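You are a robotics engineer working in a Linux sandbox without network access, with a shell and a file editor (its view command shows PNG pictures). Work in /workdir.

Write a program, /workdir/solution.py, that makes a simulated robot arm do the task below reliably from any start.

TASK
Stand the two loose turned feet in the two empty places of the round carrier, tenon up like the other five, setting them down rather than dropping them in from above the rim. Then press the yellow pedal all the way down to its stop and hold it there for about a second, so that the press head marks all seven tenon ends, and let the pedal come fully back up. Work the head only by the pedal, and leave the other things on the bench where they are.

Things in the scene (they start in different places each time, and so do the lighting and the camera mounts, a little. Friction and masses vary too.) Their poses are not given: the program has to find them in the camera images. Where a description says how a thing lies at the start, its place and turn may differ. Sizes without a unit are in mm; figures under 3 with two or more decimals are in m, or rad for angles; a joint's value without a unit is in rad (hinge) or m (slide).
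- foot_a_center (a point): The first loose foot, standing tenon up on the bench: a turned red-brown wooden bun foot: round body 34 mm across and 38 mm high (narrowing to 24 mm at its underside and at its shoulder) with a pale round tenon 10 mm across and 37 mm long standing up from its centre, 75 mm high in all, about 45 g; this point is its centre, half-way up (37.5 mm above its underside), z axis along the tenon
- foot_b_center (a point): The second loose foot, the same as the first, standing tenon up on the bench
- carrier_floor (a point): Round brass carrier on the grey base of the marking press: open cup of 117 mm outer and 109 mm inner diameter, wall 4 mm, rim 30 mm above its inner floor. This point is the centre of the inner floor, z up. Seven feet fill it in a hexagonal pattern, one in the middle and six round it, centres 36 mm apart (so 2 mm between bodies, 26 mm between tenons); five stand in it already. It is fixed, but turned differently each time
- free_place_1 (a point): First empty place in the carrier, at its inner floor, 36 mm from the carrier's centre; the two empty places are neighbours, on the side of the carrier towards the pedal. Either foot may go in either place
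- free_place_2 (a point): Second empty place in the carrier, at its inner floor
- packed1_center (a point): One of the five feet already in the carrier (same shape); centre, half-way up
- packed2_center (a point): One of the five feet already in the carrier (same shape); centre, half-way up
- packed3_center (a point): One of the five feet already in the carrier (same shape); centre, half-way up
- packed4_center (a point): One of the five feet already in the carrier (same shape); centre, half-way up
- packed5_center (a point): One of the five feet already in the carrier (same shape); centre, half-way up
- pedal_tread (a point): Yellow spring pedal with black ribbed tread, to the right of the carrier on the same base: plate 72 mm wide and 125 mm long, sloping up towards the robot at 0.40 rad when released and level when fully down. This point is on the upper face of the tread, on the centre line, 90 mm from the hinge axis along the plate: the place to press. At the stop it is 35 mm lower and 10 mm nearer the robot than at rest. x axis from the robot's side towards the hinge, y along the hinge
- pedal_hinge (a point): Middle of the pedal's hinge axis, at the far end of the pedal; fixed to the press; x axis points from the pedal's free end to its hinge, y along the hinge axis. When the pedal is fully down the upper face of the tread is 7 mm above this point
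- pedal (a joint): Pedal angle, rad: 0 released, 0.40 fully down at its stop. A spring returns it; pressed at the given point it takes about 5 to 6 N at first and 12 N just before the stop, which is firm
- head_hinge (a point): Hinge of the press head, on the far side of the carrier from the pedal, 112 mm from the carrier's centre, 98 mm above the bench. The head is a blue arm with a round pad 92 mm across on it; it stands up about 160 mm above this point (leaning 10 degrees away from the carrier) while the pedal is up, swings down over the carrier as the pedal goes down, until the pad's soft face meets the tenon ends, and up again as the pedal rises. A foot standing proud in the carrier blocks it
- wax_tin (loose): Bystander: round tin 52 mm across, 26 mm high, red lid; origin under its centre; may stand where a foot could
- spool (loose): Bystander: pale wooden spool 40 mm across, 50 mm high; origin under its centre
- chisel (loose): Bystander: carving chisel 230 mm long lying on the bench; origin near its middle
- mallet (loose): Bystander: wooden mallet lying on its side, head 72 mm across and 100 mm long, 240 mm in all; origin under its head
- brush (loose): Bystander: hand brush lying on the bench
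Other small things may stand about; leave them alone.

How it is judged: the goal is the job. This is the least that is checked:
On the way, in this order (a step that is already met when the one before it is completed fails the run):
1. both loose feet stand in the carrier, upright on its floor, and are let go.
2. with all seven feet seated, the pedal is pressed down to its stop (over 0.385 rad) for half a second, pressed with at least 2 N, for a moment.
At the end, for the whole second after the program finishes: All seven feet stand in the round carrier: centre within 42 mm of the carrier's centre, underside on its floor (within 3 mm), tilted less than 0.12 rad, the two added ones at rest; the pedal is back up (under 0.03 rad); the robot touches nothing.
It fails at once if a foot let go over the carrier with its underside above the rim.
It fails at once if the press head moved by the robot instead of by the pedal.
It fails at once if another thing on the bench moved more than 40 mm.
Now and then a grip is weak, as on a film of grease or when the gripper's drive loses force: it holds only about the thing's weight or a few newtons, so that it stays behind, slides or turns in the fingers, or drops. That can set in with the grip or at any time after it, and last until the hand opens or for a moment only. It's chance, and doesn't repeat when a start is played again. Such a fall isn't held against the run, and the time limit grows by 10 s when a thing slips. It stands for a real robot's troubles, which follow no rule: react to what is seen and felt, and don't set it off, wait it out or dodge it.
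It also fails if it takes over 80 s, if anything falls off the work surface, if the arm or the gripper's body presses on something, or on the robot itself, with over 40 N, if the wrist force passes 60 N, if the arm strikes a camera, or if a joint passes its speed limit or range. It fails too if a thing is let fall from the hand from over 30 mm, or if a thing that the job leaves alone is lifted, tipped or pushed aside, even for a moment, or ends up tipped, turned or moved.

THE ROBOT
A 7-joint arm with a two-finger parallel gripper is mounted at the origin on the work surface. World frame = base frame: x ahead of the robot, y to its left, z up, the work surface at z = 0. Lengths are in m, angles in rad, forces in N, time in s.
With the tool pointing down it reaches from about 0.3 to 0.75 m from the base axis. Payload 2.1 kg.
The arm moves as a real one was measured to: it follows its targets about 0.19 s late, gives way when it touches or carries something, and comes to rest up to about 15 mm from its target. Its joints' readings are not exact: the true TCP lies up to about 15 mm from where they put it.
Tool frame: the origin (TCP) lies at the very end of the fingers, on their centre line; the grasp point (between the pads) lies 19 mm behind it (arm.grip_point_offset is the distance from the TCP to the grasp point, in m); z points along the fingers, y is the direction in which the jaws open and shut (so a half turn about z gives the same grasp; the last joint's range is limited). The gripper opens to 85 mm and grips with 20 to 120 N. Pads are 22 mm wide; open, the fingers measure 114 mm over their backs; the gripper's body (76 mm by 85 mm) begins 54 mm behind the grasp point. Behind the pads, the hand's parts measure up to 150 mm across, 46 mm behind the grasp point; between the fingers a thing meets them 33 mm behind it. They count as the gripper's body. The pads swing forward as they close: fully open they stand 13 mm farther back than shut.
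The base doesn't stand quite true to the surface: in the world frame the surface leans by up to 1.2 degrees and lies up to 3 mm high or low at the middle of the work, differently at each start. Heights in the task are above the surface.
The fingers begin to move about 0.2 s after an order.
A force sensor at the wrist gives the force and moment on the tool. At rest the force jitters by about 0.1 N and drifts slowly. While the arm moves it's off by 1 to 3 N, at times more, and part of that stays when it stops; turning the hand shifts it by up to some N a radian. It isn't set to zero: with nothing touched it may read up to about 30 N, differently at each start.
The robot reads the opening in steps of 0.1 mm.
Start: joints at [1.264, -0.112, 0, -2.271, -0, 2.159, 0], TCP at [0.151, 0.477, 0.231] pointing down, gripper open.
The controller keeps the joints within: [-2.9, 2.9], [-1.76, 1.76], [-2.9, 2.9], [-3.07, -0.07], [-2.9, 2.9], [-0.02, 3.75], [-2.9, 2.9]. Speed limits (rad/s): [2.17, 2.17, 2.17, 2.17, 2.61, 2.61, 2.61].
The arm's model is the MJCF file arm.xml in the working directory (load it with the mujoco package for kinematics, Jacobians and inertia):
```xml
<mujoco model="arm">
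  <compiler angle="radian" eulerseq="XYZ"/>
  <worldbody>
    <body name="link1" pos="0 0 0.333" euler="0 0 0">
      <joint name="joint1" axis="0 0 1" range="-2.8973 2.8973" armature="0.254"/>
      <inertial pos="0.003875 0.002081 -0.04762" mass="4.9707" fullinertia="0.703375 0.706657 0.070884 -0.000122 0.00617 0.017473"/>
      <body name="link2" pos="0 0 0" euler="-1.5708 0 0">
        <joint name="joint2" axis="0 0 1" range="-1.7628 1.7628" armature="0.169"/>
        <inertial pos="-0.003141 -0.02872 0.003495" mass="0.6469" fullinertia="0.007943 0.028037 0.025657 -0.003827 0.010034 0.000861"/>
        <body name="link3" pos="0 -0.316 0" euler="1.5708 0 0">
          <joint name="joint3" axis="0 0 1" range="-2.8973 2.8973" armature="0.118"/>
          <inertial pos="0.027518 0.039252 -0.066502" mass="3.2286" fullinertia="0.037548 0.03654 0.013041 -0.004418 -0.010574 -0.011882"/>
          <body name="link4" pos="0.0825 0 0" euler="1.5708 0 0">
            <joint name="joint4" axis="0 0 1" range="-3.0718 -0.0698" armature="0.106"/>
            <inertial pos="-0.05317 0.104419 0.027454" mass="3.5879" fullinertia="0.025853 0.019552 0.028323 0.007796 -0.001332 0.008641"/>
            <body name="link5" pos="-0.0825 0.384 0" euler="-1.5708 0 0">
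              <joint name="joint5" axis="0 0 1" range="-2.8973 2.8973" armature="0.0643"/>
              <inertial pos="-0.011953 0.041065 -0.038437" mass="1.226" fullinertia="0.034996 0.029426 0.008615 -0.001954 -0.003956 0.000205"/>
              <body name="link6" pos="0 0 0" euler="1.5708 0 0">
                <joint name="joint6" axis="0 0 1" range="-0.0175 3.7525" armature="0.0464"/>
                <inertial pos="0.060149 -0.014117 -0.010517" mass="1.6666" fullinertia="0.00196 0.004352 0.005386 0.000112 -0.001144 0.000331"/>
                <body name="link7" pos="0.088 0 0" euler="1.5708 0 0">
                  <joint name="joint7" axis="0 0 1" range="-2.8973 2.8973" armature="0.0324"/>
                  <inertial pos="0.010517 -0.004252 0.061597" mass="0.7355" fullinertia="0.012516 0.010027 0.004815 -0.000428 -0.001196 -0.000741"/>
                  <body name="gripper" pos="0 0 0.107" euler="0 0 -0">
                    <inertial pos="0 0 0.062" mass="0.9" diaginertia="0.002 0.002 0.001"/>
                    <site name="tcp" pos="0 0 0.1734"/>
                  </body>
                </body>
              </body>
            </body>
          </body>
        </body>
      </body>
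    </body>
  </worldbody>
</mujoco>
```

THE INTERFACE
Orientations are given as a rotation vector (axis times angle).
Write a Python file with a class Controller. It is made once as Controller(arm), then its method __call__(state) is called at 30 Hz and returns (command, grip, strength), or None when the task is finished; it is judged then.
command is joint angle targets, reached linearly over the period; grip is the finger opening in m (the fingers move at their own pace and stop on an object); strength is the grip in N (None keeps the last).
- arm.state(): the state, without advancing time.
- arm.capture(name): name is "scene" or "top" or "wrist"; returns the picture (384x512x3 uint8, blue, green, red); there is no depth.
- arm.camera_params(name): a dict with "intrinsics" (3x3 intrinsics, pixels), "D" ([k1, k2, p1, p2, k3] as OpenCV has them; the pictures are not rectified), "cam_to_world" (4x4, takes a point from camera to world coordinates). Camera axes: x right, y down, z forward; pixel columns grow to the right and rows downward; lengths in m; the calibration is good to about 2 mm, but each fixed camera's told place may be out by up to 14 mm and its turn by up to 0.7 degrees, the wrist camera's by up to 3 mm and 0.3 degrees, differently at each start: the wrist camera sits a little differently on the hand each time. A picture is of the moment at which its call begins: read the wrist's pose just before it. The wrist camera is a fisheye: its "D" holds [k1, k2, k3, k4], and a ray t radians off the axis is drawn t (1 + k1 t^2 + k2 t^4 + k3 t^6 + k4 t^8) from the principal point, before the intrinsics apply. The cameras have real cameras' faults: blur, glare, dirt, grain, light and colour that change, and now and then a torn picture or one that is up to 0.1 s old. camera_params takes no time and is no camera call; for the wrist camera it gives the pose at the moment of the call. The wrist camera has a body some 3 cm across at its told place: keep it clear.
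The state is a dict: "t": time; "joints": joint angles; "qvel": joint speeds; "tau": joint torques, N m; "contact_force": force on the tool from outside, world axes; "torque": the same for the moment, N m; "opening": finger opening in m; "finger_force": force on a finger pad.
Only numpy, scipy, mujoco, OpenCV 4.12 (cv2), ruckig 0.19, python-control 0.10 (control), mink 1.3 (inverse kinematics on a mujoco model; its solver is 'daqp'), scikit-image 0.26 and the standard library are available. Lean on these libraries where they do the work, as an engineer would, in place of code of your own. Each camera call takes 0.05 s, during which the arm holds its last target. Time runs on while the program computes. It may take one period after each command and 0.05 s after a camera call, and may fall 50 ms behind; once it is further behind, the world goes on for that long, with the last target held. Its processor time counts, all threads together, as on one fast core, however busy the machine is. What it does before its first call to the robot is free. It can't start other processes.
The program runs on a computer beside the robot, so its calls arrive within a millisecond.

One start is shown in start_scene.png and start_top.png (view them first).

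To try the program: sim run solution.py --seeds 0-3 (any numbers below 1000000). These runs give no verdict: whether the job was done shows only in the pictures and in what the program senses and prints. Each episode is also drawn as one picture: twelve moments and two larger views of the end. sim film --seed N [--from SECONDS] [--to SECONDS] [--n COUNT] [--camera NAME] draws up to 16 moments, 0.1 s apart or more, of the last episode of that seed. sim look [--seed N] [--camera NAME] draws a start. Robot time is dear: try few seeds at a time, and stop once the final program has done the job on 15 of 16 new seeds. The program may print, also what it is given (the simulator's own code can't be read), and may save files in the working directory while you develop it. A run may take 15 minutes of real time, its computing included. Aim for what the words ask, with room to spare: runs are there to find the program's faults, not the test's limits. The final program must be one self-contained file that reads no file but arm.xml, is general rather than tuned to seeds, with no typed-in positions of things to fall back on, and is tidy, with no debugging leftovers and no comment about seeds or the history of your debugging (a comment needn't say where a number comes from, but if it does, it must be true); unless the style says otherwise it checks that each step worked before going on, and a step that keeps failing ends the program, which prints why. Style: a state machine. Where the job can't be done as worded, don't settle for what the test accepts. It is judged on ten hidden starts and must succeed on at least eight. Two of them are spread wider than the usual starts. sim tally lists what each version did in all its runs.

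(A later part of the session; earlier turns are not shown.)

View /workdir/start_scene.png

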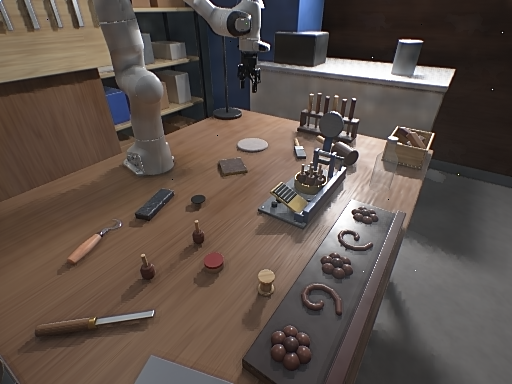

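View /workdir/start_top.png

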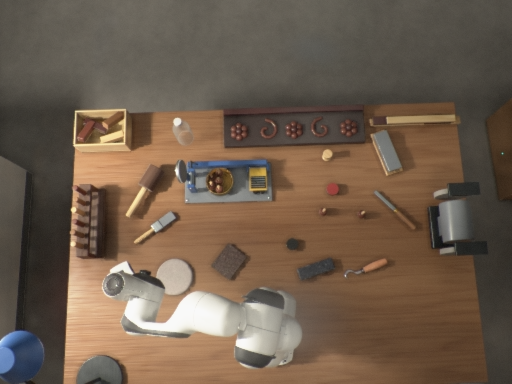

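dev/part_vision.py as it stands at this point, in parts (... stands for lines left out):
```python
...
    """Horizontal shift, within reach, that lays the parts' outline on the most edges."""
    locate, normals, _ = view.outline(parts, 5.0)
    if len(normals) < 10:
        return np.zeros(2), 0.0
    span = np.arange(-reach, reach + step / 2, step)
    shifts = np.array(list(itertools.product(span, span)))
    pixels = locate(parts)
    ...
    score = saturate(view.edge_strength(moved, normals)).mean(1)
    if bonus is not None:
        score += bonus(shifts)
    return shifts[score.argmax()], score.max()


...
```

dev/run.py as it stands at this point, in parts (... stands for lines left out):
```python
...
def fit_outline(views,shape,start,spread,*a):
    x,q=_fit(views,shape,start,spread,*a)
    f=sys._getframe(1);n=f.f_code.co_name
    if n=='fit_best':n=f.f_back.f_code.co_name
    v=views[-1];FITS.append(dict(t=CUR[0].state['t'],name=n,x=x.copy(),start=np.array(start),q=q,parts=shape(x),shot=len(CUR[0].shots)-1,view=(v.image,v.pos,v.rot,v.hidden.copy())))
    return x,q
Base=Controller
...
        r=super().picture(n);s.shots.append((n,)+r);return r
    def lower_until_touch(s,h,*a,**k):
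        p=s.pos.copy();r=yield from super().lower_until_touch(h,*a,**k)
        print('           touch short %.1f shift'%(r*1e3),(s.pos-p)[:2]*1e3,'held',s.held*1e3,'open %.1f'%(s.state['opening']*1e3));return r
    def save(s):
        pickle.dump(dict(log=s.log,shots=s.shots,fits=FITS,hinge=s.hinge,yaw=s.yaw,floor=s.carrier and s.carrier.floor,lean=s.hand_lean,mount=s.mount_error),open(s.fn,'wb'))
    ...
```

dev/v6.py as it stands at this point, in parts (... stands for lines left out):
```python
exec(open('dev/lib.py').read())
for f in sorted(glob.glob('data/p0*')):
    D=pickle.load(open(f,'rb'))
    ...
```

```bash
cd /workdir; cp solution.py dev/v_a.py; python - <<'E'
exec(open('dev/ed.py').read());e=Ed()
e.rep("import itertools\n","import copy\nimport itertools\n")
e.rep("GRIP_HEIGHT = 49 * MM  # of the fingertips above the underside of a held foot\n","WAIST = 19 * MM  # height of the middle of a foot's body\n")
e.rep("FLOOR_HEIGHT = 18","FLOOR_HEIGHT = 20")
e.rep('''TENON = lathe([(5, 38), (5, 75)], 16)
''','''TENON = lathe([(5, 38), (5, 75)], 16)
SHOULDER = lathe([(12.5, 35)], 16)
''')
e.rep('''TREAD = box((-117, -55), (-32, 32), [6])
''','''TREAD = box((-117, -55), (-32, 32), [6])
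# Corners of the hand behind its fingers, in the tool frame: linkage, body, flange and camera.
HAND_CORNERS = np.vstack([box((-20, 20), (-60, 0, 60), [-65]),
                          box((-40, 0, 40), (-43, 0, 43), (-73, -120, -175)),
                          box((-92, -60), (-45, 5), [-125])])
''')
e.rep('''    def flat(self, points):''','''    def hue_only(self):
        """The same view, blind to edges between light and dark."""
        view = copy.copy(self)
        view.colour = self.colour * np.float32([0, 1, 1])
        return view

    def flat(self, points):''')
e.rep('''    def outline(self''','''    def redness(self, points):
        """Median redness of the points that can be seen."""
        pixels = self.project(points)
        values = self.sample(self.red, pixels)[self.sees(pixels)]
        return np.median(values) if len(values) else np.nan

    def outline(self''')
e.rep('''        Returns the weights that make the samples of the stacked vertices, the outward
        normals in the picture and the part of each sample.''','''        Returns a function that gives the samples' pixels for a moved copy of the parts, the
        outward normals in the picture and the part that each sample belongs to.''')
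e.rep('''lays the parts' outline on the most edges."""''','''lays the outline on the most edges, and its score."""''')
e.rep("        return np.zeros(2)\n","        return np.zeros(2), 0.0\n");e.rep("return shifts[score.argmax()]","return shifts[score.argmax()], score.max()")
e.span("def foot_parts(","def hand_parts",'''class Foot:
    """The pose of a foot: the middle of its body, and axes whose z runs along the tenon."""

    def __init__(self, waist, rot=np.eye(3)):
        self.waist = np.array(waist)
        self.rot = rot
        self.axis = rot[:, 2]
        self.base = self.waist - WAIST * self.axis
        self.upright = self.axis[2] > np.cos(0.15)

    def place(self, vertices):
        return self.base + vertices @ self.rot.T

    def parts(self, swell=(0, 0)):
        """Body and tenon, each wider by the share given, as glare may make them look."""
        return [self.place(part * [1 + more, 1 + more, 1])
                for part, more in zip((BODY, TENON), swell)]

    def refined(self, views, height_spread=0.008, tilt_spread=None):
        """The foot fitted to the views, and the support for its body and its tenon."""
        def pose(x):
            return Foot(x[:3], self.rot @ lean(x[3:5]))

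        tilt_spread = tilt_spread or (0.015 if self.upright else 0.12)
        starts = [np.r_[views[-1].raised(self.waist, rise), 0, 0, 0, 0]
                  for rise in (0, -height_spread, height_spread)]
        spread = [0.005, 0.005, height_spread, tilt_spread, tilt_spread, 0.02, 0.12]
        x, support = fit_best(views, lambda x: pose(x).parts(x[5:]), starts, spread)
        return pose(x), support

    def is_real(self, view, support):
        """True if the outline lies on edges, and the body is redder than the tenon."""
        body = view.redness(self.place(np.vstack([SHOULDER, lathe([(11, 19)], 16)])))
        tenon = view.redness(self.place(lathe([(1.5, 60), (1.5, 66), (1.5, 72)], 4)))
        return support[0] > 0.5 and support[1] > 0.5 and body > tenon + 0.08

    @classmethod
    def recognise(cls, view, waist, slopes=(0.0,)):
        """The foot near a rough place, standing or at one of the slopes; None if there is none."""
        def shifted(foot):
            shift, score = best_shift(view, foot.parts(), 0.012, 0.0015)
            return score, cls(foot.waist + np.r_[shift, 0], foot.rot)

        def judged(foot):
            foot, support = foot.refined([view])
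            return (support.mean(), foot) if foot.is_real(view, support) else (0.0, None)

        found = [judged(shifted(cls(waist))[1])]
        if found[0][0] < 0.85:
            fallen = [shifted(cls(waist, turn(heading) @ lean([np.pi / 2 - slope, 0])))
                      for heading in np.arange(0, 2 * np.pi, 0.2) for slope in slopes]
            fallen.sort(key=lambda scored: -scored[0])
            found += [judged(foot) for _, foot in fallen[:3]]
        return max(found, key=lambda scored: scored[0])[1]


''')
e.span("    def on_red_lid","    def peaks",'''    def not_loose_foot(self, view, bench):
        """Cells by a red thing too wide to be a foot, or with little bare bench round them."""
        red, blue = self.lay(view, view.red, bench), self.lay(view, view.blue, bench)
        wide = self.ring(red, 0.018)[2] - self.ring(red, 0.04)[5] > 0.14
        wood = np.median(blue[(self.radius > 0.3) & (self.radius < 0.7)])
        crowded = self.ring(blue - wood, 0.04)[7] > 0.55 * abs(wood)
        return crowded | (cv2.dilate(wide.astype(np.uint8), np.ones((13, 13))) > 0)

    def red_spots(self, view, bench):
        """Foot-sized red spots in a wrist view, where a pale tenon may hide their middle."""
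        red = self.lay(view, view.red, bench, 0.7)
        score = self.ring(red, 0.011)[2:].mean(0) - self.ring(red, 0.028)[7]
        return score * self.usable(view, bench)

''')
e.rep("def lay(self, view, image, bench):","def lay(self, view, image, bench, blur=1.3):")
e.rep("bench + 0.02)), (0, 0), 1.3)","bench + WAIST)), (0, 0), blur)")
e.span("        seen = view.sees(self.pixels","    def not_loose",'''        return np.maximum(score, 0) * self.usable(view, bench)

''')
e.rep("    def foot_likeness",'''    def usable(self, view, bench):
        seen = view.sees(self.pixels(view, bench + WAIST)).astype(np.uint8)
        return (cv2.erode(seen, np.ones((7, 7))) > 0) & (self.radius > 0.25) & (self.radius < 0.8)

    def foot_likeness''')
e.rep("feet = [foot_parts(floor + rot[:, :2] @ xy, rot)\n","feet = [Foot(floor + rot @ np.r_[xy, WAIST], rot).parts()\n")
e.span("    def redness(self, view, xy)","    def acquire","")
e.rep("0.045, 0.0015)","0.045, 0.0015)[0]")
e.span("        red = [sum(self.redness","    def fit(",'''        red = [np.nansum([view.redness(self.floor + np.r_[xy, 0] + SHOULDER)
                          for xy in self.pattern(spin)[3:]]) for spin in spins]
        self.spin = spins[np.argmax(red)]

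''')
e.rep("""    def point(self, place):""","""    def free(self):
        return [place for place in (1, 2) if place not in self.filled]

    def point(self, place):""")
e.span("    def find_added","def pedal_axes",'''    def take_in(self, views, place):
        """Marks the place as filled if the views show a foot seated in it."""
        seat = Foot(self.point(place) + WAIST * UP, lean(self.tilt))
        shift, _ = best_shift(views[-1], seat.parts(), 0.004, 0.001)
        foot, support = Foot(seat.waist + np.r_[shift, 0], seat.rot).refined(
            views, 0.001 if len(views) == 1 else 0.006, 0.04)
        off = seat.rot.T @ (foot.base - self.point(place))
        if (foot.is_real(views[-1], support) and np.linalg.norm(off[:2]) < 0.007
                and off[2] < 0.007 and foot.axis @ seat.axis > np.cos(0.1)):
            self.offsets[place] += off[:2]
            self.filled.append(place)


''')
e.span("    def merit(angle)",None,'''    view = view.hue_only()  # leaves out the tread's ribs
    tries = []
    for angle in yaw + np.arange(-reach, reach + 0.01, 0.025):
        shift, score = best_shift(view, shape(np.r_[0, 0, 0, angle]), 0.006, 0.0015)
        tries.append((score, np.r_[shift, 0, angle]))
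    start = max(tries, key=lambda scored: scored[0])[1]
    x, support = fit_outline([view], shape, start, [0.003, 0.003, 0.002, 0.05], (4, 3, 2, 2))
    return (hinge(x), x[3]) if support[1] > 0.55 and abs(x[2]) < 0.01 else None


def tool_axes(yaw, pitch=0.0):
    """The tool pointing down with its x axis at the yaw, then pitched about the jaws' axis."""
    return turn(yaw) @ np.diag([1.0, -1.0, -1.0]) @ lean([pitch, 0])


def bearing(pos):
    return np.arctan2(pos[1], pos[0])


def wrap_near(angle, centre):
    return centre + (angle - centre + np.pi) % (2 * np.pi) - np.pi


def grip_point(foot, rot):
    """The TCP for a grip on the tenon with the tool's axes at rot."""
    return foot.base + 0.057 * foot.axis + 0.007 * rot[:, 2]


class GiveUp(Exception):
    """The job cannot go on; the message says why."""


class Controller:
    MAX_FAILURES = 4

    def __init__(self, arm):
        self.arm = arm
        self.servo = Servo()
        self.map = BenchMap()
        self.state = None
        self.pos = self.yaw = None  # the tool's target, with pitch, grip and load
        self.pitch, self.grip, self.load = 0.0, 0.085, 0.0
        self.mount_error = np.zeros(3)
        self.hand_lean = np.zeros(3)
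        self.commanded_lean = np.zeros(3)
        self.carrier = self.hinge = self.press_yaw = None
        self.hints = []  # rough places of loose feet
        self.searched = []  # places already viewed in the search for a lost foot
        self.foot = None  # the foot about to be gripped
        self.held = None  # the held foot, in the tool frame
        self.home = None  # a spot known to be free: where the foot last stood on the bench
        self.put_down = None  # TCP, yaw and pitch for putting a fallen foot there
        self.place = None
        self.seated_by_touch = False
        self.grip_faltered = False
        self.failures = Counter()
        self.machine = self.run()

    def __call__(self, state):
        self.state = state
        self.grip_faltered |= self.held is not None and self.grip_is_weak()
        try:
            next(self.machine)
        except StopIteration:
            return None
        self.commanded_lean += 0.15 * (self.hand_lean - self.commanded_lean)
        rot = self.correction(self.pos, self.commanded_lean).T @ tool_axes(self.yaw, self.pitch)
        return self.servo.command(state, self.pos, rot, self.load), self.grip, STRENGTH

    def run(self):
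        self.pos, rot = self.tool()
        self.yaw = bearing(rot[:, 0])
        step = self.survey
        try:
            while step is not None:
                print(f"{self.state['t']:5.1f} s  {step.__name__}")
                step = yield from step()
            print("Done: seven feet in the carrier, pedal pressed and back up.")
        except GiveUp as reason:
            print(f"Giving up: {reason}.")

    def failed(self, reason):
        print(f"         {reason}")
        self.failures[reason] += 1
        if self.failures[reason] >= self.MAX_FAILURES:
            raise GiveUp(f"{reason} ({self.MAX_FAILURES} times)")

    # Sensing

    @staticmethod
    def correction(pos, hand_lean):
        """Rotation from the hand's orientation as the joints tell it to the true one."""
        return Rotation.from_rotvec(turn(bearing(pos)) @ hand_lean).as_matrix()

    def tool(self, state=None):
        pos, rot = self.servo.forward((state or self.state)["joints"])
        return pos, self.correction(pos, self.hand_lean) @ rot

    def hand_is_empty(self):
        return self.state["opening"] < EMPTY

    def grip_is_weak(self):
        return self.state["finger_force"] < 0.4 * STRENGTH

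    def bench(self):
        return self.carrier.floor[2] - FLOOR_HEIGHT

    def press_point(self, x, y, z):
        return self.carrier.floor + turn(self.press_yaw) @ np.array([x, y, z])

    def in_press_axes(self, points):
        """The x and y of points from the carrier's centre; y runs from the pedal to the head."""
        offsets = points[..., :2] - self.carrier.floor[:2]
        return np.moveaxis(offsets @ turn(self.press_yaw)[:2, :2], -1, 0)

    def picture(self, name):
        """The median of three pictures, which drops a torn one and some of the grain."""
        first = self.arm.capture(name)
        state, params = self.arm.state(), self.arm.camera_params(name)
        stack = np.sort([first, self.arm.capture(name), self.arm.capture(name)], 0)
        return stack[1], params, state

    def fixed_view(self, name):
        image, params, _ = self.picture(name)
        return View(image, params, fisheye=False)

    def wrist_view(self, shot=None):
        image, params, state = shot or self.picture("wrist")
        pos, rot = self.tool(state)
        fix = self.correction(pos, self.hand_lean)
        camera = params["cam_to_world"].copy()
        camera[:3, 3] = pos + fix @ (camera[:3, 3] - pos) - rot @ self.mount_error
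        camera[:3, :3] = fix @ camera[:3, :3]
        view = View(image, {**params, "cam_to_world": camera}, fisheye=True)
        view.tool = (pos, rot)
        view.hide(hand_parts(pos, rot, state["opening"]))
        return view

    def calibrate_mount(self):
        """Finds how the wrist camera sits from the tips of the wide open fingers."""
        view = self.wrist_view()
        pos, rot = view.tool
        half = self.state["opening"] / MM / 2
        pads = [box((-11, 11), side * np.array([half, half + 7.5]), (-13, -50)) for side in (-1, 1)]
        backs = [box((-11, 25), side * np.array([half + 4, 80]), (-24, -60)) for side in (-1, 1)]
        backs.append(box((-11, 25), (-80, 80), (-52, -70)))

        def shape(x):
            return [pos + (x + pad) @ rot.T for pad in pads]

        view.hidden[:] = 0
        view.hide([pos + back @ rot.T for back in backs])
        start = rot.T @ np.r_[best_shift(view, shape(np.zeros(3)), 0.006, 0.0005)[0], 0]
        error, support = fit_outline([view], shape, start, [0.003] * 3, (4, 3, 2, 2))
        if support.min() > 0.5:
            self.mount_error = error
        return support.min() > 0.5

    def spot_feet(self, count):
        """Rough places of loose feet from the fixed cameras, the likeliest first."""
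        top, scene = self.fixed_view("top"), self.fixed_view("scene")
        above, aslant = (self.map.foot_likeness(view, self.bench()) for view in (top, scene))
        score = above + np.sqrt(above * cv2.dilate(aslant, np.ones((13, 13))))
        x, y = self.in_press_axes(self.map.xy)
        score[(x > -0.1) & (y > -0.24)] *= 0.3
        score[self.map.not_loose_foot(top, self.bench()) | self.out_of_bounds(self.map.xy)] = 0
        return self.map.peaks(score, count)

    def out_of_bounds(self, points):
        """True in the carrier, and on the side where the head stands in the hand's way."""
        x, y = self.in_press_axes(points)
        return (np.hypot(x, y) < 0.065) | (y > np.where(x < -0.15, 0.1, 0.02))

    def find_foot(self, view, near, reach):
        """The loose foot in a wrist view that is nearest to a place and within reach of it."""
        score = self.map.red_spots(view, self.bench())
        far = np.linalg.norm(self.map.xy - near, axis=2) > reach
        score[far | self.out_of_bounds(self.map.xy)] = 0
        spots = self.map.peaks(score, 4)
        for xy in sorted(spots, key=lambda spot: np.linalg.norm(spot - near)):
            foot = Foot.recognise(view, np.r_[xy, self.bench() + WAIST])
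            if foot is not None:
                return foot
        return None

    def look_in_hand(self, view):
        """Checks that the foot hangs in the fingers, and follows it if it has slid in them."""
        pos, rot = view.tool

        def shape(waist):
            return Foot(pos + rot @ waist, rot @ self.held.rot).parts()

        before = self.held.waist
        fits = [fit_outline([view], lambda x: shape(x)[:1], before + slide * UP,
                            [0.001, 0.001, 0.004]) for slide in (0, 0.01, 0.02, -0.008)]
        waist, support = max(fits, key=lambda fit: fit[1][0] - 30 * abs(fit[0] - before)[0])
        seen = support[0] > 0.4
        if seen and (self.grip_faltered or np.linalg.norm(waist - before) > 0.009):
            self.held = Foot(waist * [1, 0, 1], self.held.rot)
        view.hide(shape(self.held.waist))
        return seen

    # Planning

    def clearance(self, pos, rot):
        """Least height of the hand's body over the press, the other foot and low things."""
        corners = pos + HAND_CORNERS @ rot.T
        x, y = self.in_press_axes(corners)
        tops = np.full(len(corners), 0.028)
        tops[(abs(x - 0.09) < 0.04) & (abs(y + 0.04) < 0.2)] = 0.05
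        tops[(abs(x) < 0.08) & (abs(y + 0.165) < 0.06) | (np.hypot(x, y) < 0.08)] = 0.095
        tops[(abs(x) < 0.13) & (abs(y - 0.14) < 0.06)] = 0.28
        for hint in self.hints:
            tops[np.linalg.norm(corners[:, :2] - hint, axis=1) < 0.05] = 0.08
        return (corners[:, 2] - self.bench() - tops).min()

    def can_reach(self, pos, yaw, pitch):
        """True if the tool can pitch over and come down there, clear of limits and wrist lock."""
        if abs(yaw - bearing(pos)) > 2.75:
            return False
        q = np.array([bearing(pos), 0.2, 0, -2.1, 0, 2.3, bearing(pos) - yaw])
        poses = [(pos + 0.09 * UP, tool_axes(yaw, share * pitch)) for share in (0, 0.3, 0.6, 1)]
        for goal, rot in poses + [(pos, tool_axes(yaw, pitch))]:
            q = self.servo.inverse(goal, rot, q, 8)
            if (np.linalg.norm(self.servo.forward(q)[0] - goal) > 0.001 or q[5] > 2.95
                    or q[3] > -0.6 or np.abs(q[:, None] - self.servo.limits).min() < 0.06):
                return False
        return True

    def plan_put_down(self, held, grip_yaw):
        """The roomiest way to put a held foot at home: upright if the hand can tilt that far."""
        pitch = np.arctan2(held.axis[0], -held.axis[2])
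        stands = abs(pitch) < 1.16
        pitch = pitch if stands else 0.0
        options = []
        for yaw in bearing(self.home) + np.arange(-2.5, 2.6, 0.5):
            rot = tool_axes(yaw, pitch)
            lowest = (np.vstack(held.parts()) @ rot.T)[:, 2].min()
            pos = self.home - np.r_[(rot @ held.waist)[:2], lowest]
            merit = min(self.clearance(pos, rot), 0.025) - 0.001 * abs(yaw - grip_yaw)
            if not stands:  # Laid with its tenon away from the robot, it is easy to stand up next.
                merit += 0.01 * np.cos(bearing(rot @ held.axis) - bearing(self.home)) - 0.04
            options.append((merit, (pos, yaw, pitch)))
        options.sort(key=lambda option: -option[0])
        return next((option for option in options if self.can_reach(*option[1])), None)

    def plan_rescue(self, foot):
        """Yaw and pitch for gripping a fallen foot, and the pose for putting it down."""
        plans = []
        for side, tilt in itertools.product((1, -1), (0.7, 0.58, 0.45, 0.0)):
            yaw = wrap_near(bearing(-side * foot.axis), bearing(foot.waist))
            rot = tool_axes(yaw, side * tilt)
            pos = grip_point(foot, rot)
            if self.can_reach(pos, yaw, side * tilt):
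                held = Foot(rot.T @ (foot.waist - pos), rot.T @ foot.rot)
                option = self.plan_put_down(held, yaw)
                if option is not None:
                    merit = option[0] + 2 * min(self.clearance(pos, rot), 0.015)
                    plans.append((merit, yaw, side * tilt, option[1]))
        if not plans:
            raise GiveUp("the fallen foot lies where the hand cannot take it")
        return max(plans, key=lambda plan: plan[0])[1:]

    # Moving

    def wait(self, seconds):
        for _ in range(round(seconds / DT)):
            yield

    def settle(self, tolerance=0.003, limit=0.9):
        yield from self.wait(0.17)
        for _ in range(round(limit / DT)):
            if (np.abs(self.state["qvel"]).max() < 0.008
                    and np.linalg.norm(self.tool()[0] - self.pos) < tolerance):
                return
            yield

    def move(self, pos, yaw=None, pitch=None, via=(), speed=0.5, accel=1.3, abort=None):
        """Moves smoothly along a Bezier curve; returns false if abort() brought it to a stop."""
        curve = BPoly(np.array([self.pos, *via, pos])[:, None], [0, 1])
        start = np.array([self.yaw, self.pitch])
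        swing = np.array([self.yaw if yaw is None else yaw,
                          self.pitch if pitch is None else pitch]) - start
        path = curve(np.linspace(0, 1, 20))
        length = np.linalg.norm(np.diff(path, axis=0), axis=1).sum()
        speed = min(speed, 1.4 * np.linalg.norm(path[:, :2], axis=1).min())
        spin = max(abs(swing[0]), abs(swing[0] - bearing(pos) + bearing(self.pos)))
        duration = max(1.9 * length / speed, np.sqrt(5.8 * length / accel),
                       1.9 * spin / 1.6, 1.9 * abs(swing[1]) / 0.9, 0.2)
        phase, rate, stopping = 0.0, 1.0, False
        while phase < 1 and rate > 0:
            stopping = stopping or (abort is not None and abort())
            rate -= stopping * DT / 0.3
            phase = min(phase + max(rate, 0) * DT / duration, 1)
            share = phase**3 * (10 - 15 * phase + 6 * phase**2)
            self.pos = curve(share)
            self.yaw, self.pitch = start + share * swing
            yield
        return not stopping

    def travel(self, pos, yaw):
        """Moves over the things on the bench with the tool upright, rising first if need be."""
        clear = self.carrier.floor[2] + 0.115
        if self.pos[2] < clear - 0.02 or self.pitch != 0:
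            yield from self.move(np.r_[self.pos[:2], max(clear, self.pos[2])])
        if self.pitch != 0:
            yield from self.move(self.pos, pitch=0.0)
        yield from self.move(pos, yaw)
        yield from self.settle()

    def look_from(self, xy, height, ahead, yaw=None):
        """A wrist view with the TCP above the bench and ahead of a place, clear of the head."""
        yaw = bearing(xy) if yaw is None else yaw
        pos = np.r_[xy, self.bench() + height] + turn(yaw) @ [ahead, 0, 0]
        pos[:2] *= np.clip(np.linalg.norm(pos[:2]), 0.33, 0.74) / np.linalg.norm(pos[:2])
        x, y = self.in_press_axes(pos)
        if x > -0.2 and y > -0.02:
            pos = self.press_point(x, -0.02, pos[2] - self.carrier.floor[2])
        yield from self.travel(pos, yaw)
        return self.wrist_view()

    def look_at_carrier(self, y=-0.025):
        yield from self.travel(self.press_point(0.04, y, 0.125), self.press_yaw)
        return self.wrist_view()

    def tare(self):
        readings = []
        for _ in range(4):
            readings.append(self.state["contact_force"])
            yield
        return np.mean(readings, 0)

    def set_fingers(self, opening):
        self.grip = opening
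        yield from self.wait(0.3)
        for _ in range(round(0.8 / DT)):
            before = self.state["opening"]
            yield
            if abs(self.state["opening"] - before) < 0.2 * MM:
                return

    def let_go(self, opening):
        self.held = None
        yield from self.set_fingers(opening)

    def lower_until_touch(self, height):
        """Lowers the held foot to a contact expected at a TCP height, yielding sideways.

        Returns how far above that height the tool came to rest.
        """
        zero = yield from self.tare()
        force, speed, start = np.zeros(3), 0.0, self.pos.copy()
        while self.pos[2] > height - 0.018 and not self.hand_is_empty():
            force += 0.5 * (self.state["contact_force"] - zero - force)
            left = self.tool()[0][2] - height
            if force[2] > (9.0 if left > 0.006 else 4.5) or left < -0.01:
                break
            speed = min(speed + 0.2 * DT, np.clip(0.014 + 1.2 * left, 0.014, 0.04),
                        0.04 if force[2] < 2 else 0.014)
            sideways = np.zeros(2)
            if force[2] > 0.7 and left > 0.006:
                sideways = np.clip(0.004 * (force[:2] - np.clip(force[:2], -1, 1)), -0.01, 0.01)
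            self.pos = self.pos + DT * np.r_[sideways, -speed]
            self.pos[:2] = np.clip(self.pos[:2], start[:2] - 0.006, start[:2] + 0.006)
            yield
        reached = self.tool()[0]
        yield from self.move(np.r_[reached[:2], max(self.pos[2], reached[2] - 0.001)], accel=0.4)
        return reached[2] - height

    def close_on_tenon(self):
        """Comes down round the tenon and shuts the fingers; true if they hold it."""
        goal = grip_point(self.foot, tool_axes(self.yaw, self.pitch))
        zero = self.state["contact_force"]
        speed = 0.12 if self.foot.upright else 0.04
        yield from self.move(goal, speed=speed,
                             abort=lambda: (self.state["contact_force"] - zero)[2] > 5)
        yield from self.settle(0.001, 0.4)
        if (self.state["contact_force"] - zero)[2] > 2.5:
            yield from self.move(self.tool()[0] + 0.002 * UP)
        yield from self.set_fingers(0.0)
        pos, rot = self.tool()
        self.held = Foot(rot.T @ (self.foot.waist - pos) * [1, 0, 1], rot.T @ self.foot.rot)
        self.grip_faltered = False
        return EMPTY < self.state["opening"] < 0.014

    def lift(self):
        """Lifts the foot over the tenons' height, but puts it back if the grip weakens."""
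        start = self.pos.copy()
        top = self.carrier.floor[2] + FOOT_HEIGHT + 0.065
        if (yield from self.move(np.r_[start[:2], top], accel=0.6, abort=self.grip_is_weak)):
            return True
        if not self.hand_is_empty():
            yield from self.move(np.r_[start[:2], min(self.pos[2], start[2] + 0.025)])
            yield from self.lower_until_touch(start[2])
        return False

    def look_again(self, reason, xy):
        """Opens the hand after a failed step and goes back to where the foot should be."""
        self.failed(reason)
        in_carrier = np.hypot(*self.in_press_axes(xy)) < 0.1
        yield from self.let_go(RELEASE if in_carrier else 0.03)
        self.seated_by_touch = False
        if in_carrier:
            return self.check_carrier
        self.hints.insert(0, xy[:2])
        return self.seek_foot

    # States

    def survey(self):
        """Calibrates the wrist camera and finds the press and the feet from afar."""
        yield
        if not self.calibrate_mount():
            self.failed("the fingertips were not found in the wrist picture")
            yield from self.move(self.pos, self.yaw - 0.2)
            yield from self.settle()
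            return self.survey
        centre, self.press_yaw = self.map.find_press(self.fixed_view("top"))
        self.carrier = Carrier(np.r_[centre, FLOOR_HEIGHT])
        self.hints = self.spot_feet(2)
        self.grip = OPEN
        round_the_head = [self.press_point(-0.25, 0.1, 0.3), self.press_point(-0.15, -0.1, 0.26)]
        yield from self.move(self.press_point(0.04, -0.07, 0.23), self.press_yaw,
                             via=round_the_head, speed=0.6)
        yield from self.settle()
        return self.measure_press

    def measure_press(self):
        """Measures carrier and pedal. Views from two heights also give the hand's lean."""
        carrier = self.carrier
        high_shot = self.picture("wrist")
        high = self.wrist_view(high_shot)
        carrier.acquire(high)
        if carrier.fit(high):
            from_high = carrier.floor.copy()
            low = yield from self.look_at_carrier()
            if carrier.fit(low):
                path = low.tool[0] - high.tool[0]
                swing = np.cross(from_high - carrier.floor, path) / (path @ path)
                self.hand_lean = turn(-bearing(self.pos)) @ np.clip(swing, -0.05, 0.05) * [1, 1, 0]
                high = self.wrist_view(high_shot)
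                pedal = carrier.fit(high) and find_pedal(high, carrier, self.press_yaw, 0.15)
                if pedal:
                    self.hinge, self.press_yaw = pedal
                    return self.seek_foot
        self.failed("the carrier and the pedal were not made out")
        self.hand_lean = np.zeros(3)
        self.carrier = Carrier(np.r_[carrier.floor[:2], FLOOR_HEIGHT])
        side = 0.02 * (-1) ** sum(self.failures.values())
        yield from self.travel(self.press_point(0.04 + side, -0.08, 0.22), self.press_yaw)
        return self.measure_press

    def seek_foot(self):
        """Looks closely at the next rough place, and measures the foot that is there."""
        if not self.hints:
            return self.search_bench
        hint = self.hints.pop(0)
        self.grip = OPEN
        first = yield from self.look_from(hint, 0.15, 0.06)
        self.foot = self.find_foot(first, hint, 0.08)
        if self.foot is None:
            print("         no foot there")
            return self.search_bench
        if not self.foot.upright:
            return self.grasp_fallen
        above = self.foot.base + turn(self.yaw) @ [0.006, 0, 0.1]
        yield from self.move(np.r_[above[:2], max(above[2], self.bench() + 0.095)])
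        if not (yield from self.measure_again(first)):
            return (yield from self.look_again("the foot was not made out", self.foot.waist))
        self.home = self.foot.base
        return self.grasp

    def measure_again(self, first=None):
        """Refines the foot's pose from here; an earlier view gives its height by parallax."""
        yield from self.settle()
        view = self.wrist_view()
        foot = self.foot
        shift, _ = best_shift(view, foot.parts(), 0.008, 0.001)
        foot = Foot(foot.waist + np.r_[shift, 0], foot.rot)
        if first is not None:
            foot, _ = foot.refined([first, view])
        self.foot, support = foot.refined([view], 0.0005 if first else 0.002)
        return self.foot.is_real(view, support)

    def search_bench(self):
        """Searches for a foot from high up: here first, then where the fixed cameras suggest."""
        self.grip = OPEN
        places = [self.pos[:2] - 0.05 * turn(self.yaw)[:2, 0]] if not self.searched else []
        places += [] if places else self.hints + self.spot_feet(6)
        places += [] if self.home is None else [(self.home + self.press_point(-0.2, 0, 0))[:2] / 2]
        fresh = [xy for xy in places
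                 if all(np.linalg.norm(xy - seen) > 0.1 for seen in self.searched)]
        if not fresh or len(self.searched) > 6:
            raise GiveUp("no loose foot can be found within reach")
        self.searched.append(fresh[0])
        view = yield from self.look_from(fresh[0], 0.29, 0.03)
        foot = self.find_foot(view, fresh[0], 0.35)
        if foot is None:
            return self.search_bench
        self.searched = []
        self.failed("a foot had to be searched for")
        others = [hint for hint in self.hints if np.linalg.norm(hint - foot.waist[:2]) > 0.055]
        self.hints = [foot.waist[:2]] + others
        return self.seek_foot

    def grasp(self):
        """Grips the upright foot by its tenon, lifts it and checks that it came along."""
        if (yield from self.close_on_tenon()) and (yield from self.lift()):
            yield from self.settle()
            if self.look_in_hand(self.wrist_view()) or not self.hand_is_empty():
                return self.carry
        return (yield from self.look_again("the grip on the foot failed", self.foot.waist))

    def grasp_fallen(self):
        """Grips a fallen foot by its tenon, with the hand tilted so that it can be stood up."""
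        if self.home is None:
            raise GiveUp("a foot has fallen over, and no free spot is known to stand it on")
        self.grip = 0.03
        yaw, _, _ = self.plan_rescue(self.foot)
        yield from self.look_from(self.foot.waist[:2] + 0.02 * self.foot.axis[:2], 0.13, 0.04, yaw)
        if not (yield from self.measure_again()):
            return (yield from self.look_again("the foot was not made out", self.foot.waist))
        yaw, pitch, self.put_down = self.plan_rescue(self.foot)
        above = grip_point(self.foot, tool_axes(yaw, pitch))
        self.grip = 0.024
        yield from self.move(np.r_[above[:2], self.pos[2]], yaw, pitch)
        yield from self.move(above + 0.022 * UP, speed=0.2)
        yield from self.settle(0.001, 0.4)
        if (yield from self.close_on_tenon()) and (yield from self.lift()):
            return self.stand_up
        return (yield from self.look_again("the grip on the fallen foot failed", self.foot.waist))

    def stand_up(self):
        """Takes the fallen foot to the free spot, turns it upright and sets it down there."""
        pos, yaw, pitch = self.put_down
        above = np.r_[pos[:2], self.pos[2]]
        for goal in ((self.pos, None, 0.0), (above, yaw, 0.0), (above, yaw, pitch),
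                     (pos + 0.02 * UP, yaw, pitch)):
            if not (yield from self.move(*goal, accel=0.8, abort=self.hand_is_empty)):
                return (yield from self.look_again("the foot was dropped", self.pos))
        yield from self.settle()
        yield from self.lower_until_touch(pos[2])
        yield from self.let_go(0.035)
        self.failed("a fallen foot had to be moved")
        self.hints.insert(0, self.home[:2])
        return self.seek_foot

    def carry(self):
        """Carries the foot round the pedal to just above an empty place, the far one first."""
        carrier = self.carrier
        self.place = max(carrier.free(), key=lambda k: self.in_press_axes(carrier.point(k))[0])
        goal = carrier.aim(self.place) - tool_axes(self.press_yaw) @ self.held.base
        height = FOOT_HEIGHT + 0.012 + self.held.base[2]
        via = [self.press_point(-0.2, -0.17, height), self.press_point(-0.09, -0.11, height)]
        if np.hypot(*self.in_press_axes(self.pos)) < 0.1:
            via = []
        over = np.r_[goal[:2], carrier.floor[2] + height]
        if ((yield from self.move(over, self.press_yaw, via=via, speed=0.45, accel=0.9,
                                  abort=self.hand_is_empty))
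                and (yield from self.move(goal + 0.048 * UP, accel=0.7, abort=self.hand_is_empty))):
            return self.insert
        return (yield from self.look_again("the foot was dropped", self.pos))

    def insert(self):
        """Lines the foot up with its place, lowers it to the floor and lets go."""
        stops = []
        while True:
            yield from self.settle()
            if self.hand_is_empty():
                return (yield from self.look_again("the foot was dropped", self.pos))
            view = self.wrist_view()
            self.look_in_hand(view)
            self.carrier.centre_on(view)
            goal = self.carrier.aim(self.place) - view.tool[1] @ self.held.base
            yield from self.move(goal + 0.04 * UP, speed=0.06)
            yield from self.settle(0.001, 0.3)
            short = yield from self.lower_until_touch(goal[2])
            if self.hand_is_empty():
                return (yield from self.look_again("the foot was dropped", self.pos))
            # Two stops at one height well below the rim mean that the foot hangs lower than seen.
            if short < 0.008 or (short < 0.018 and any(abs(self.pos[2] - z) < 0.002 for z in stops)):
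                break
            self.failed("the foot did not go down to the floor")
            stops.append(self.pos[2])
            yield from self.move(np.r_[self.pos[:2], goal[2] + 0.048], speed=0.1)
        self.seated_by_touch = short < 0.008 and not self.grip_faltered
        yield from self.let_go(RELEASE)
        return self.check_carrier

    def check_carrier(self):
        """Checks that one more foot stands in the carrier, and if not, where it is."""
        carrier = self.carrier
        yield from self.move(np.r_[self.pos[:2], max(self.pos[2], carrier.floor[2] + 0.1)],
                             speed=0.15)
        self.grip = OPEN
        views = [] if self.seated_by_touch else [(yield from self.look_at_carrier(-0.085))]
        views.append((yield from self.look_at_carrier()))
        before = len(carrier.filled)
        if not carrier.fit(views[-1]):
            self.failed("the feet in the carrier do not stand as they should")
            return self.check_carrier
        for place in carrier.free():
            if len(carrier.filled) == before:
                carrier.take_in(views, place)
        if len(carrier.filled) > before:
            return self.seek_foot if carrier.free() else self.press_pedal
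        self.failed("no new foot is seated in the carrier")
        if self.seated_by_touch:
            self.seated_by_touch = False
            return self.check_carrier
        return self.find_stray(views)

    def find_stray(self, views):
        """Chooses how to take a foot that is perched or leaning in the gap, if one is there."""
        seated = self.carrier.shape()[2 + len(self.carrier.filled):]
        for view in views:
            view.hide(seated)
        for place, height in itertools.product(self.carrier.free(), (0.025, 0.045)):
            foot = Foot.recognise(views[-1], self.carrier.point(place) + height * UP, (0.4, 0.9))
            if foot is not None:
                self.foot, support = foot.refined(views, 0.012, 0.1)
                if self.foot.is_real(views[0], support):
                    return self.grasp_perched if self.foot.upright else self.grasp_fallen
        return self.search_bench

    def grasp_perched(self):
        """Goes over an upright foot that stands proud in the carrier."""
        self.grip = RELEASE
        yield from self.move(self.foot.base + 0.09 * UP)
        yield from self.settle(0.001)
        return self.grasp

    def fingertip_on_pedal(self, angle):
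        """The TCP when the near edge of the shut fingertips is on the tread."""
        tread = self.hinge + pedal_axes(self.press_yaw, angle) @ [-0.098, 0, 0.007]
        return self.carrier.floor + tread + turn(self.press_yaw) @ [0.011, 0, 0]

    def follow_pedal(self, speed, force):
        """Moves the target down the tread's arc, and lets the arm bear the spring's force."""
        up, down = self.fingertip_on_pedal(0), self.fingertip_on_pedal(PEDAL_TRAVEL)
        height = max(self.pos[2] - speed * DT, down[2] - 0.04)
        angle = PEDAL_TRAVEL * np.clip((up[2] - height) / (up[2] - down[2]), 0, 1)
        self.pos = np.r_[self.fingertip_on_pedal(angle)[:2], height]
        self.load += 0.2 * (np.clip(0.85 * force - 1, 0, PEDAL_FORCE) - self.load)

    def press_pedal(self):
        """Presses the pedal until it is firm at the end of its stroke, holds it and lets it up."""
        up, down = self.fingertip_on_pedal(0), self.fingertip_on_pedal(PEDAL_TRAVEL)
        self.grip = 0.0
        yield from self.move(up + 0.014 * UP, via=[np.r_[up[:2], self.pos[2]]])
        yield from self.settle()
        zero = yield from self.tare()
        touched, firm, deadline = None, [], self.state["t"] + 7
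        while len(firm) * DT < HOLD_TIME and self.state["t"] < deadline:
            force = (self.state["contact_force"] - zero)[2]
            self.follow_pedal(np.clip(0.003 * (STOP_FORCE - force), -0.02, 0.025), force)
            height = self.tool()[0][2]
            if touched is None and force > 3.5:
                touched = height
            still = force > STOP_FORCE - 4 and np.ptp(firm + [height]) < 0.0012
            firm = firm + [height] if still else []
            yield
        at_stop = len(firm) * DT >= HOLD_TIME and touched - firm[-1] > 0.82 * (up - down)[2]
        while self.pos[2] < up[2] + 0.014:
            self.follow_pedal(-0.04, (self.state["contact_force"] - zero)[2])
            yield
        self.load = 0.0
        if at_stop:
            return self.check_end
        self.failed("the pedal did not reach its stop")
        return self.press_pedal

    def check_end(self):
        """Draws back and checks that the pedal is up and that the seven feet still stand."""
        self.grip = OPEN
        side = 0.015 * (-1) ** sum(self.failures.values())
        yield from self.move(self.press_point(0.055 + side, -0.1, 0.2), via=[self.pos + 0.08 * UP])
        yield from self.settle()
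        view = self.wrist_view()
        if self.carrier.fit(view) and find_pedal(view, self.carrier, self.press_yaw, 0.025):
            return None
        self.failed("the pedal was not seen up beside the full carrier")
        return self.check_end
''')
e.rep("STOP_FORCE = 23.0","STOP_FORCE = 23.0\nHOLD_TIME = 1.1")
e.rep("        yield from self.move(self.pos, pitch=0.0)\n","        yield from self.move(self.pos, pitch=0.0)\n")
e.s=e.s.replace("self.pitch != 0","abs(self.pitch) > 0.01").replace("yield from self.move(pos, yaw)\n","yield from self.move(pos, yaw, 0.0)\n")
e.save()
e=Ed('dev/run.py');e.rep("s.held*1e3","s.held.base*1e3");e.rep("yaw=s.yaw","yaw=s.press_yaw");e.rep("    if n=='fit_best':n=f.f_back.f_code.co_name","    if n=='fit_best':n=f.f_back.f_code.co_name\n    if n=='refined':n=f.f_back.f_back.f_code.co_name+str(len(views))");e.save()
e=Ed('dev/v6.py');e.rep("C.yaw","C.press_yaw");e.rep("spot_feet()","spot_feet(4)");e.save()
E
python dev/v6.py
cat > dev/v9.py <<'E'
exec(open('dev/lib.py').read())
ims=[]
for fn in sorted(glob.glob('data/r_*')):
    D=pickle.load(open(fn,'rb'));C=Controller(None);C.mount_error=D['mount'];C.hand_lean=D['lean'];C.carrier=Carrier(D['floor']);C.press_yaw=D['yaw'];print(fn,D['floor'])
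    first=None
    for i,s in enumerate(D['shots']):
        if s[0]!='wrist' or i<4:continue
        v=C.wrist_view(s[1:]);p=v.tool[0];names={f['name'] for f in D['fits'] if f['shot']==i};t=time.process_time()
        if s[3]['opening']>.04 and p[2]>.14 and 'fit' not in names:
            foot=C.find_foot(v,p[:2]-.05*v.tool[1][:2,0],.08);first=v
            print('  first',s[3]['t'],foot and (foot.base*1e3,foot.axis,foot.refined([v])[1]),round(time.process_time()-t,2))
            if foot: ims.append(draw(v,foot.parts(),100,3))
        elif 'seek_foot' in names and foot:
            sh,_=best_shift(v,foot.parts(),.008,.001);f=Foot(foot.waist+np.r_[sh,0],foot.rot);f,q=f.refined([first,v]);f,q2=f.refined([v],.0005)
            print('  second',f.base*1e3,f.axis,q,q2,f.is_real(v,q2));ims.append(draw(v,f.parts(),100,3))
        elif 'fit' in names and p[2]>.2:
            K=Carrier(D['floor']);K.acquire(v);ok=K.fit(v)
            import builtins
            r=find_pedal(v,K,D['yaw']+.04,.15);print('  pedal',ok,r and (r[0]@turn(r[1])*1e3,r[1],K.tilt))
            if r:ims.append(cv2.resize(draw(v,[K.floor+r[0]+q@pedal_axes(r[1],0).T for q in(PLATE,TREAD)],150,2),(300,300)))
sheet(ims,7)
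E
python dev/v9.py
```

View /workdir/pics/o.png

```text
True [ 3.03 -2.38 -1.86] [ 0.49 -0.32] [ 0.4 -0.2] [0.24 0.34] [ 0.32 -0.12]
True [ 2.68  0.56 -1.41] [ 0.39 -0.15] [ 0.5  -0.46] [ 0.24 -0.38] [ 0.2  -0.44]
True [ 3.63 -1.85 -0.39] [ 0.59 -0.2 ] [ 0.57 -0.36] [ 0.36 -0.08] [ 0.2  -0.16]
True [-1.11 -2.13  0.02] [ 0.54 -0.22] [ 0.36 -0.38] [ 0.22 -0.26] [0.64 0.04]
True [ 1.1  -1.46 -2.24] [ 0.5  -0.12] [ 0.44 -0.36] [0.58 0.06] [ 0.54 -0.48]
True [ 0.69 -1.38  1.13] [ 0.46 -0.52] [ 0.48 -0.29] [ 0.79 -0.13] [ 0.19 -0.38]
True [ 1.51 -2.34 -2.97] [ 0.46 -0.42] [ 0.58 -0.29] [ 0.33 -0.12] [ 0.43 -0.6 ]
True [ 1.54 -0.62 -1.49] [ 0.44 -0.32] [ 0.36 -0.34] [ 0.3 -0.7] [ 0.23 -0.12]
True [ 1.38 -2.65 -1.61] [ 0.36 -0.32] [ 0.49 -0.46] [ 0.34 -0.11] [ 0.78 -0.16]
True [ 2.11 -0.43 -1.31] [ 0.4  -0.32] [ 0.44 -0.54] [ 0.23 -0.27] [0.7  0.02]
True [3.15 0.4  0.37] [ 0.59 -0.33] [ 0.51 -0.46] [ 0.25 -0.25] [ 0.21 -0.36]
True [ 3.73 -2.28  0.05] [ 0.61 -0.29] [ 0.39 -0.39] [0.51 0.02] [ 0.34 -0.61]
True [ 0.32 -1.19 -2.81] [ 0.54 -0.19] [ 0.46 -0.42] [ 0.2  -0.36] [ 0.39 -0.58]
True [ 1.37 -2.94 -2.26] [ 0.41 -0.35] [ 0.58 -0.19] [ 0.62 -0.01] [ 0.21 -0.38]
True [ 2.69 -2.11 -1.49] [ 0.5  -0.11] [ 0.38 -0.33] [ 0.34 -0.63] [ 0.24 -0.47]
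True [ 0.94  1.29 -2.87] [ 0.38 -0.45] [ 0.47 -0.31] [ 0.37 -0.6 ] [ 0.3  -0.66]
data/r_1799223179570.pk [0.62 0.19 0.02]
  pedal True (array([  62.89, -169.12,    4.6 ]), np.float64(-0.19120536063278998), array([ 0.  , -0.01]))
  first 6.25 (array([ 414.93, -203.29,   -2.  ]), array([-0.01,  0.  ,  1.  ]), array([0.98, 1.  ])) 0.08
  first 18.7833 (array([ 497.84, -323.04,   -7.5 ]), array([-0.01,  0.  ,  1.  ]), array([0.95, 1.  ])) 0.13
data/r_1799223406012.pk [0.62 0.25 0.02]
  pedal True (array([  62.08, -167.73,    7.87]), np.float64(0.18687137029093467), array([ 0.01, -0.  ]))
  first 6.3167 (array([ 421.42, -193.13,   -7.11]), array([-0.  ,  0.02,  1.  ]), array([0.89, 0.96])) 0.07
  second [ 417.96 -188.46    3.1 ] [0.01 0.   1.  ] [0.86 0.95] [0.88 0.94] True
  first 21.2083 (array([ 526.4 , -487.82,    3.51]), array([ 0., -0.,  1.]), array([0.85, 0.96])) 0.08
  second [ 525.7  -486.59    7.08] [0. 0. 1.] [0.94 0.97] [0.98 0.97] True
  pedal True (array([  62.48, -167.02,    9.95]), np.float64(0.18037160051714385), array([-0.  , -0.01]))
data/r_1799223406264.pk [0.63 0.13 0.03]
  pedal True (array([  61.87, -166.92,    5.85]), np.float64(-0.16242349302426118), array([-0.02, -0.02]))
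  first 6.7833 (array([ 571.18, -371.74,   -0.15]), array([-0.01, -0.01,  1.  ]), array([0.93, 1.  ])) 0.13
  second [ 572.08 -371.      0.02] [-0.02 -0.02  1.  ] [0.85 0.96] [0.89 1.  ] True
  first 20.825 (array([ 590.55, -205.03,   -4.63]), array([-0.02,  0.  ,  1.  ]), array([0.92, 1.  ])) 0.07
  second [ 589.82 -201.31    0.54] [-0.01 -0.03  1.  ] [0.87 0.96] [0.89 0.94] True
  first 25.7917 (array([ 590.52, -205.29,   -5.09]), array([-0.01, -0.  ,  1.  ]), array([0.98, 1.  ])) 0.13
  second [ 589.99 -202.35    0.02] [-0.01 -0.03  1.  ] [0.82 0.95] [0.81 0.94] True
  pedal True (array([  60.53, -167.27,    4.76]), np.float64(-0.15184093350442796), array([-0.01, -0.02]))
data/r_1799223406450.pk [0.6  0.24 0.02]
  pedal True None
  first 6.1167 (array([ 515.12, -106.02,   -7.28]), array([-0.02, -0.01,  1.  ]), array([1.  , 0.94])) 0.13
  first 7.7 (array([ 456.71, -344.76,   -4.68]), array([-0.02,  0.  ,  1.  ]), array([1., 1.])) 0.14
  second [ 458.54 -344.13   -4.3 ] [-0.05 -0.    1.  ] [0.84 0.94] [0.87 0.97] True
  first 21.7667 None 1.07
  first 26.2167 None 0.04
  first 27.8583 None 0.05
data/r_1799223406453.pk [0.61 0.19 0.03]
  pedal True None
  first 6.8417 (array([ 497.95, -321.98,   -0.45]), array([-0.01,  0.01,  1.  ]), array([0.98, 1.  ])) 0.13
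  second [ 497.89 -319.8     1.67] [-0.01 -0.01  1.  ] [0.87 0.92] [0.89 1.  ] True
  first 21.025 (array([ 415.56, -202.69,   -2.13]), array([-0.02,  0.  ,  1.  ]), array([1., 1.])) 0.12
  second [ 415.03 -199.48    2.7 ] [-0.01 -0.03  1.  ] [0.89 0.87] [0.92 0.97] True
  first 26.1667 (array([ 414.54, -204.06,    1.55]), array([-0.01,  0.  ,  1.  ]), array([1., 1.])) 0.12
  first 27.6833 None 1.14
  first 28.6167 None 0.9
  first 29.7333 None 1.02
```

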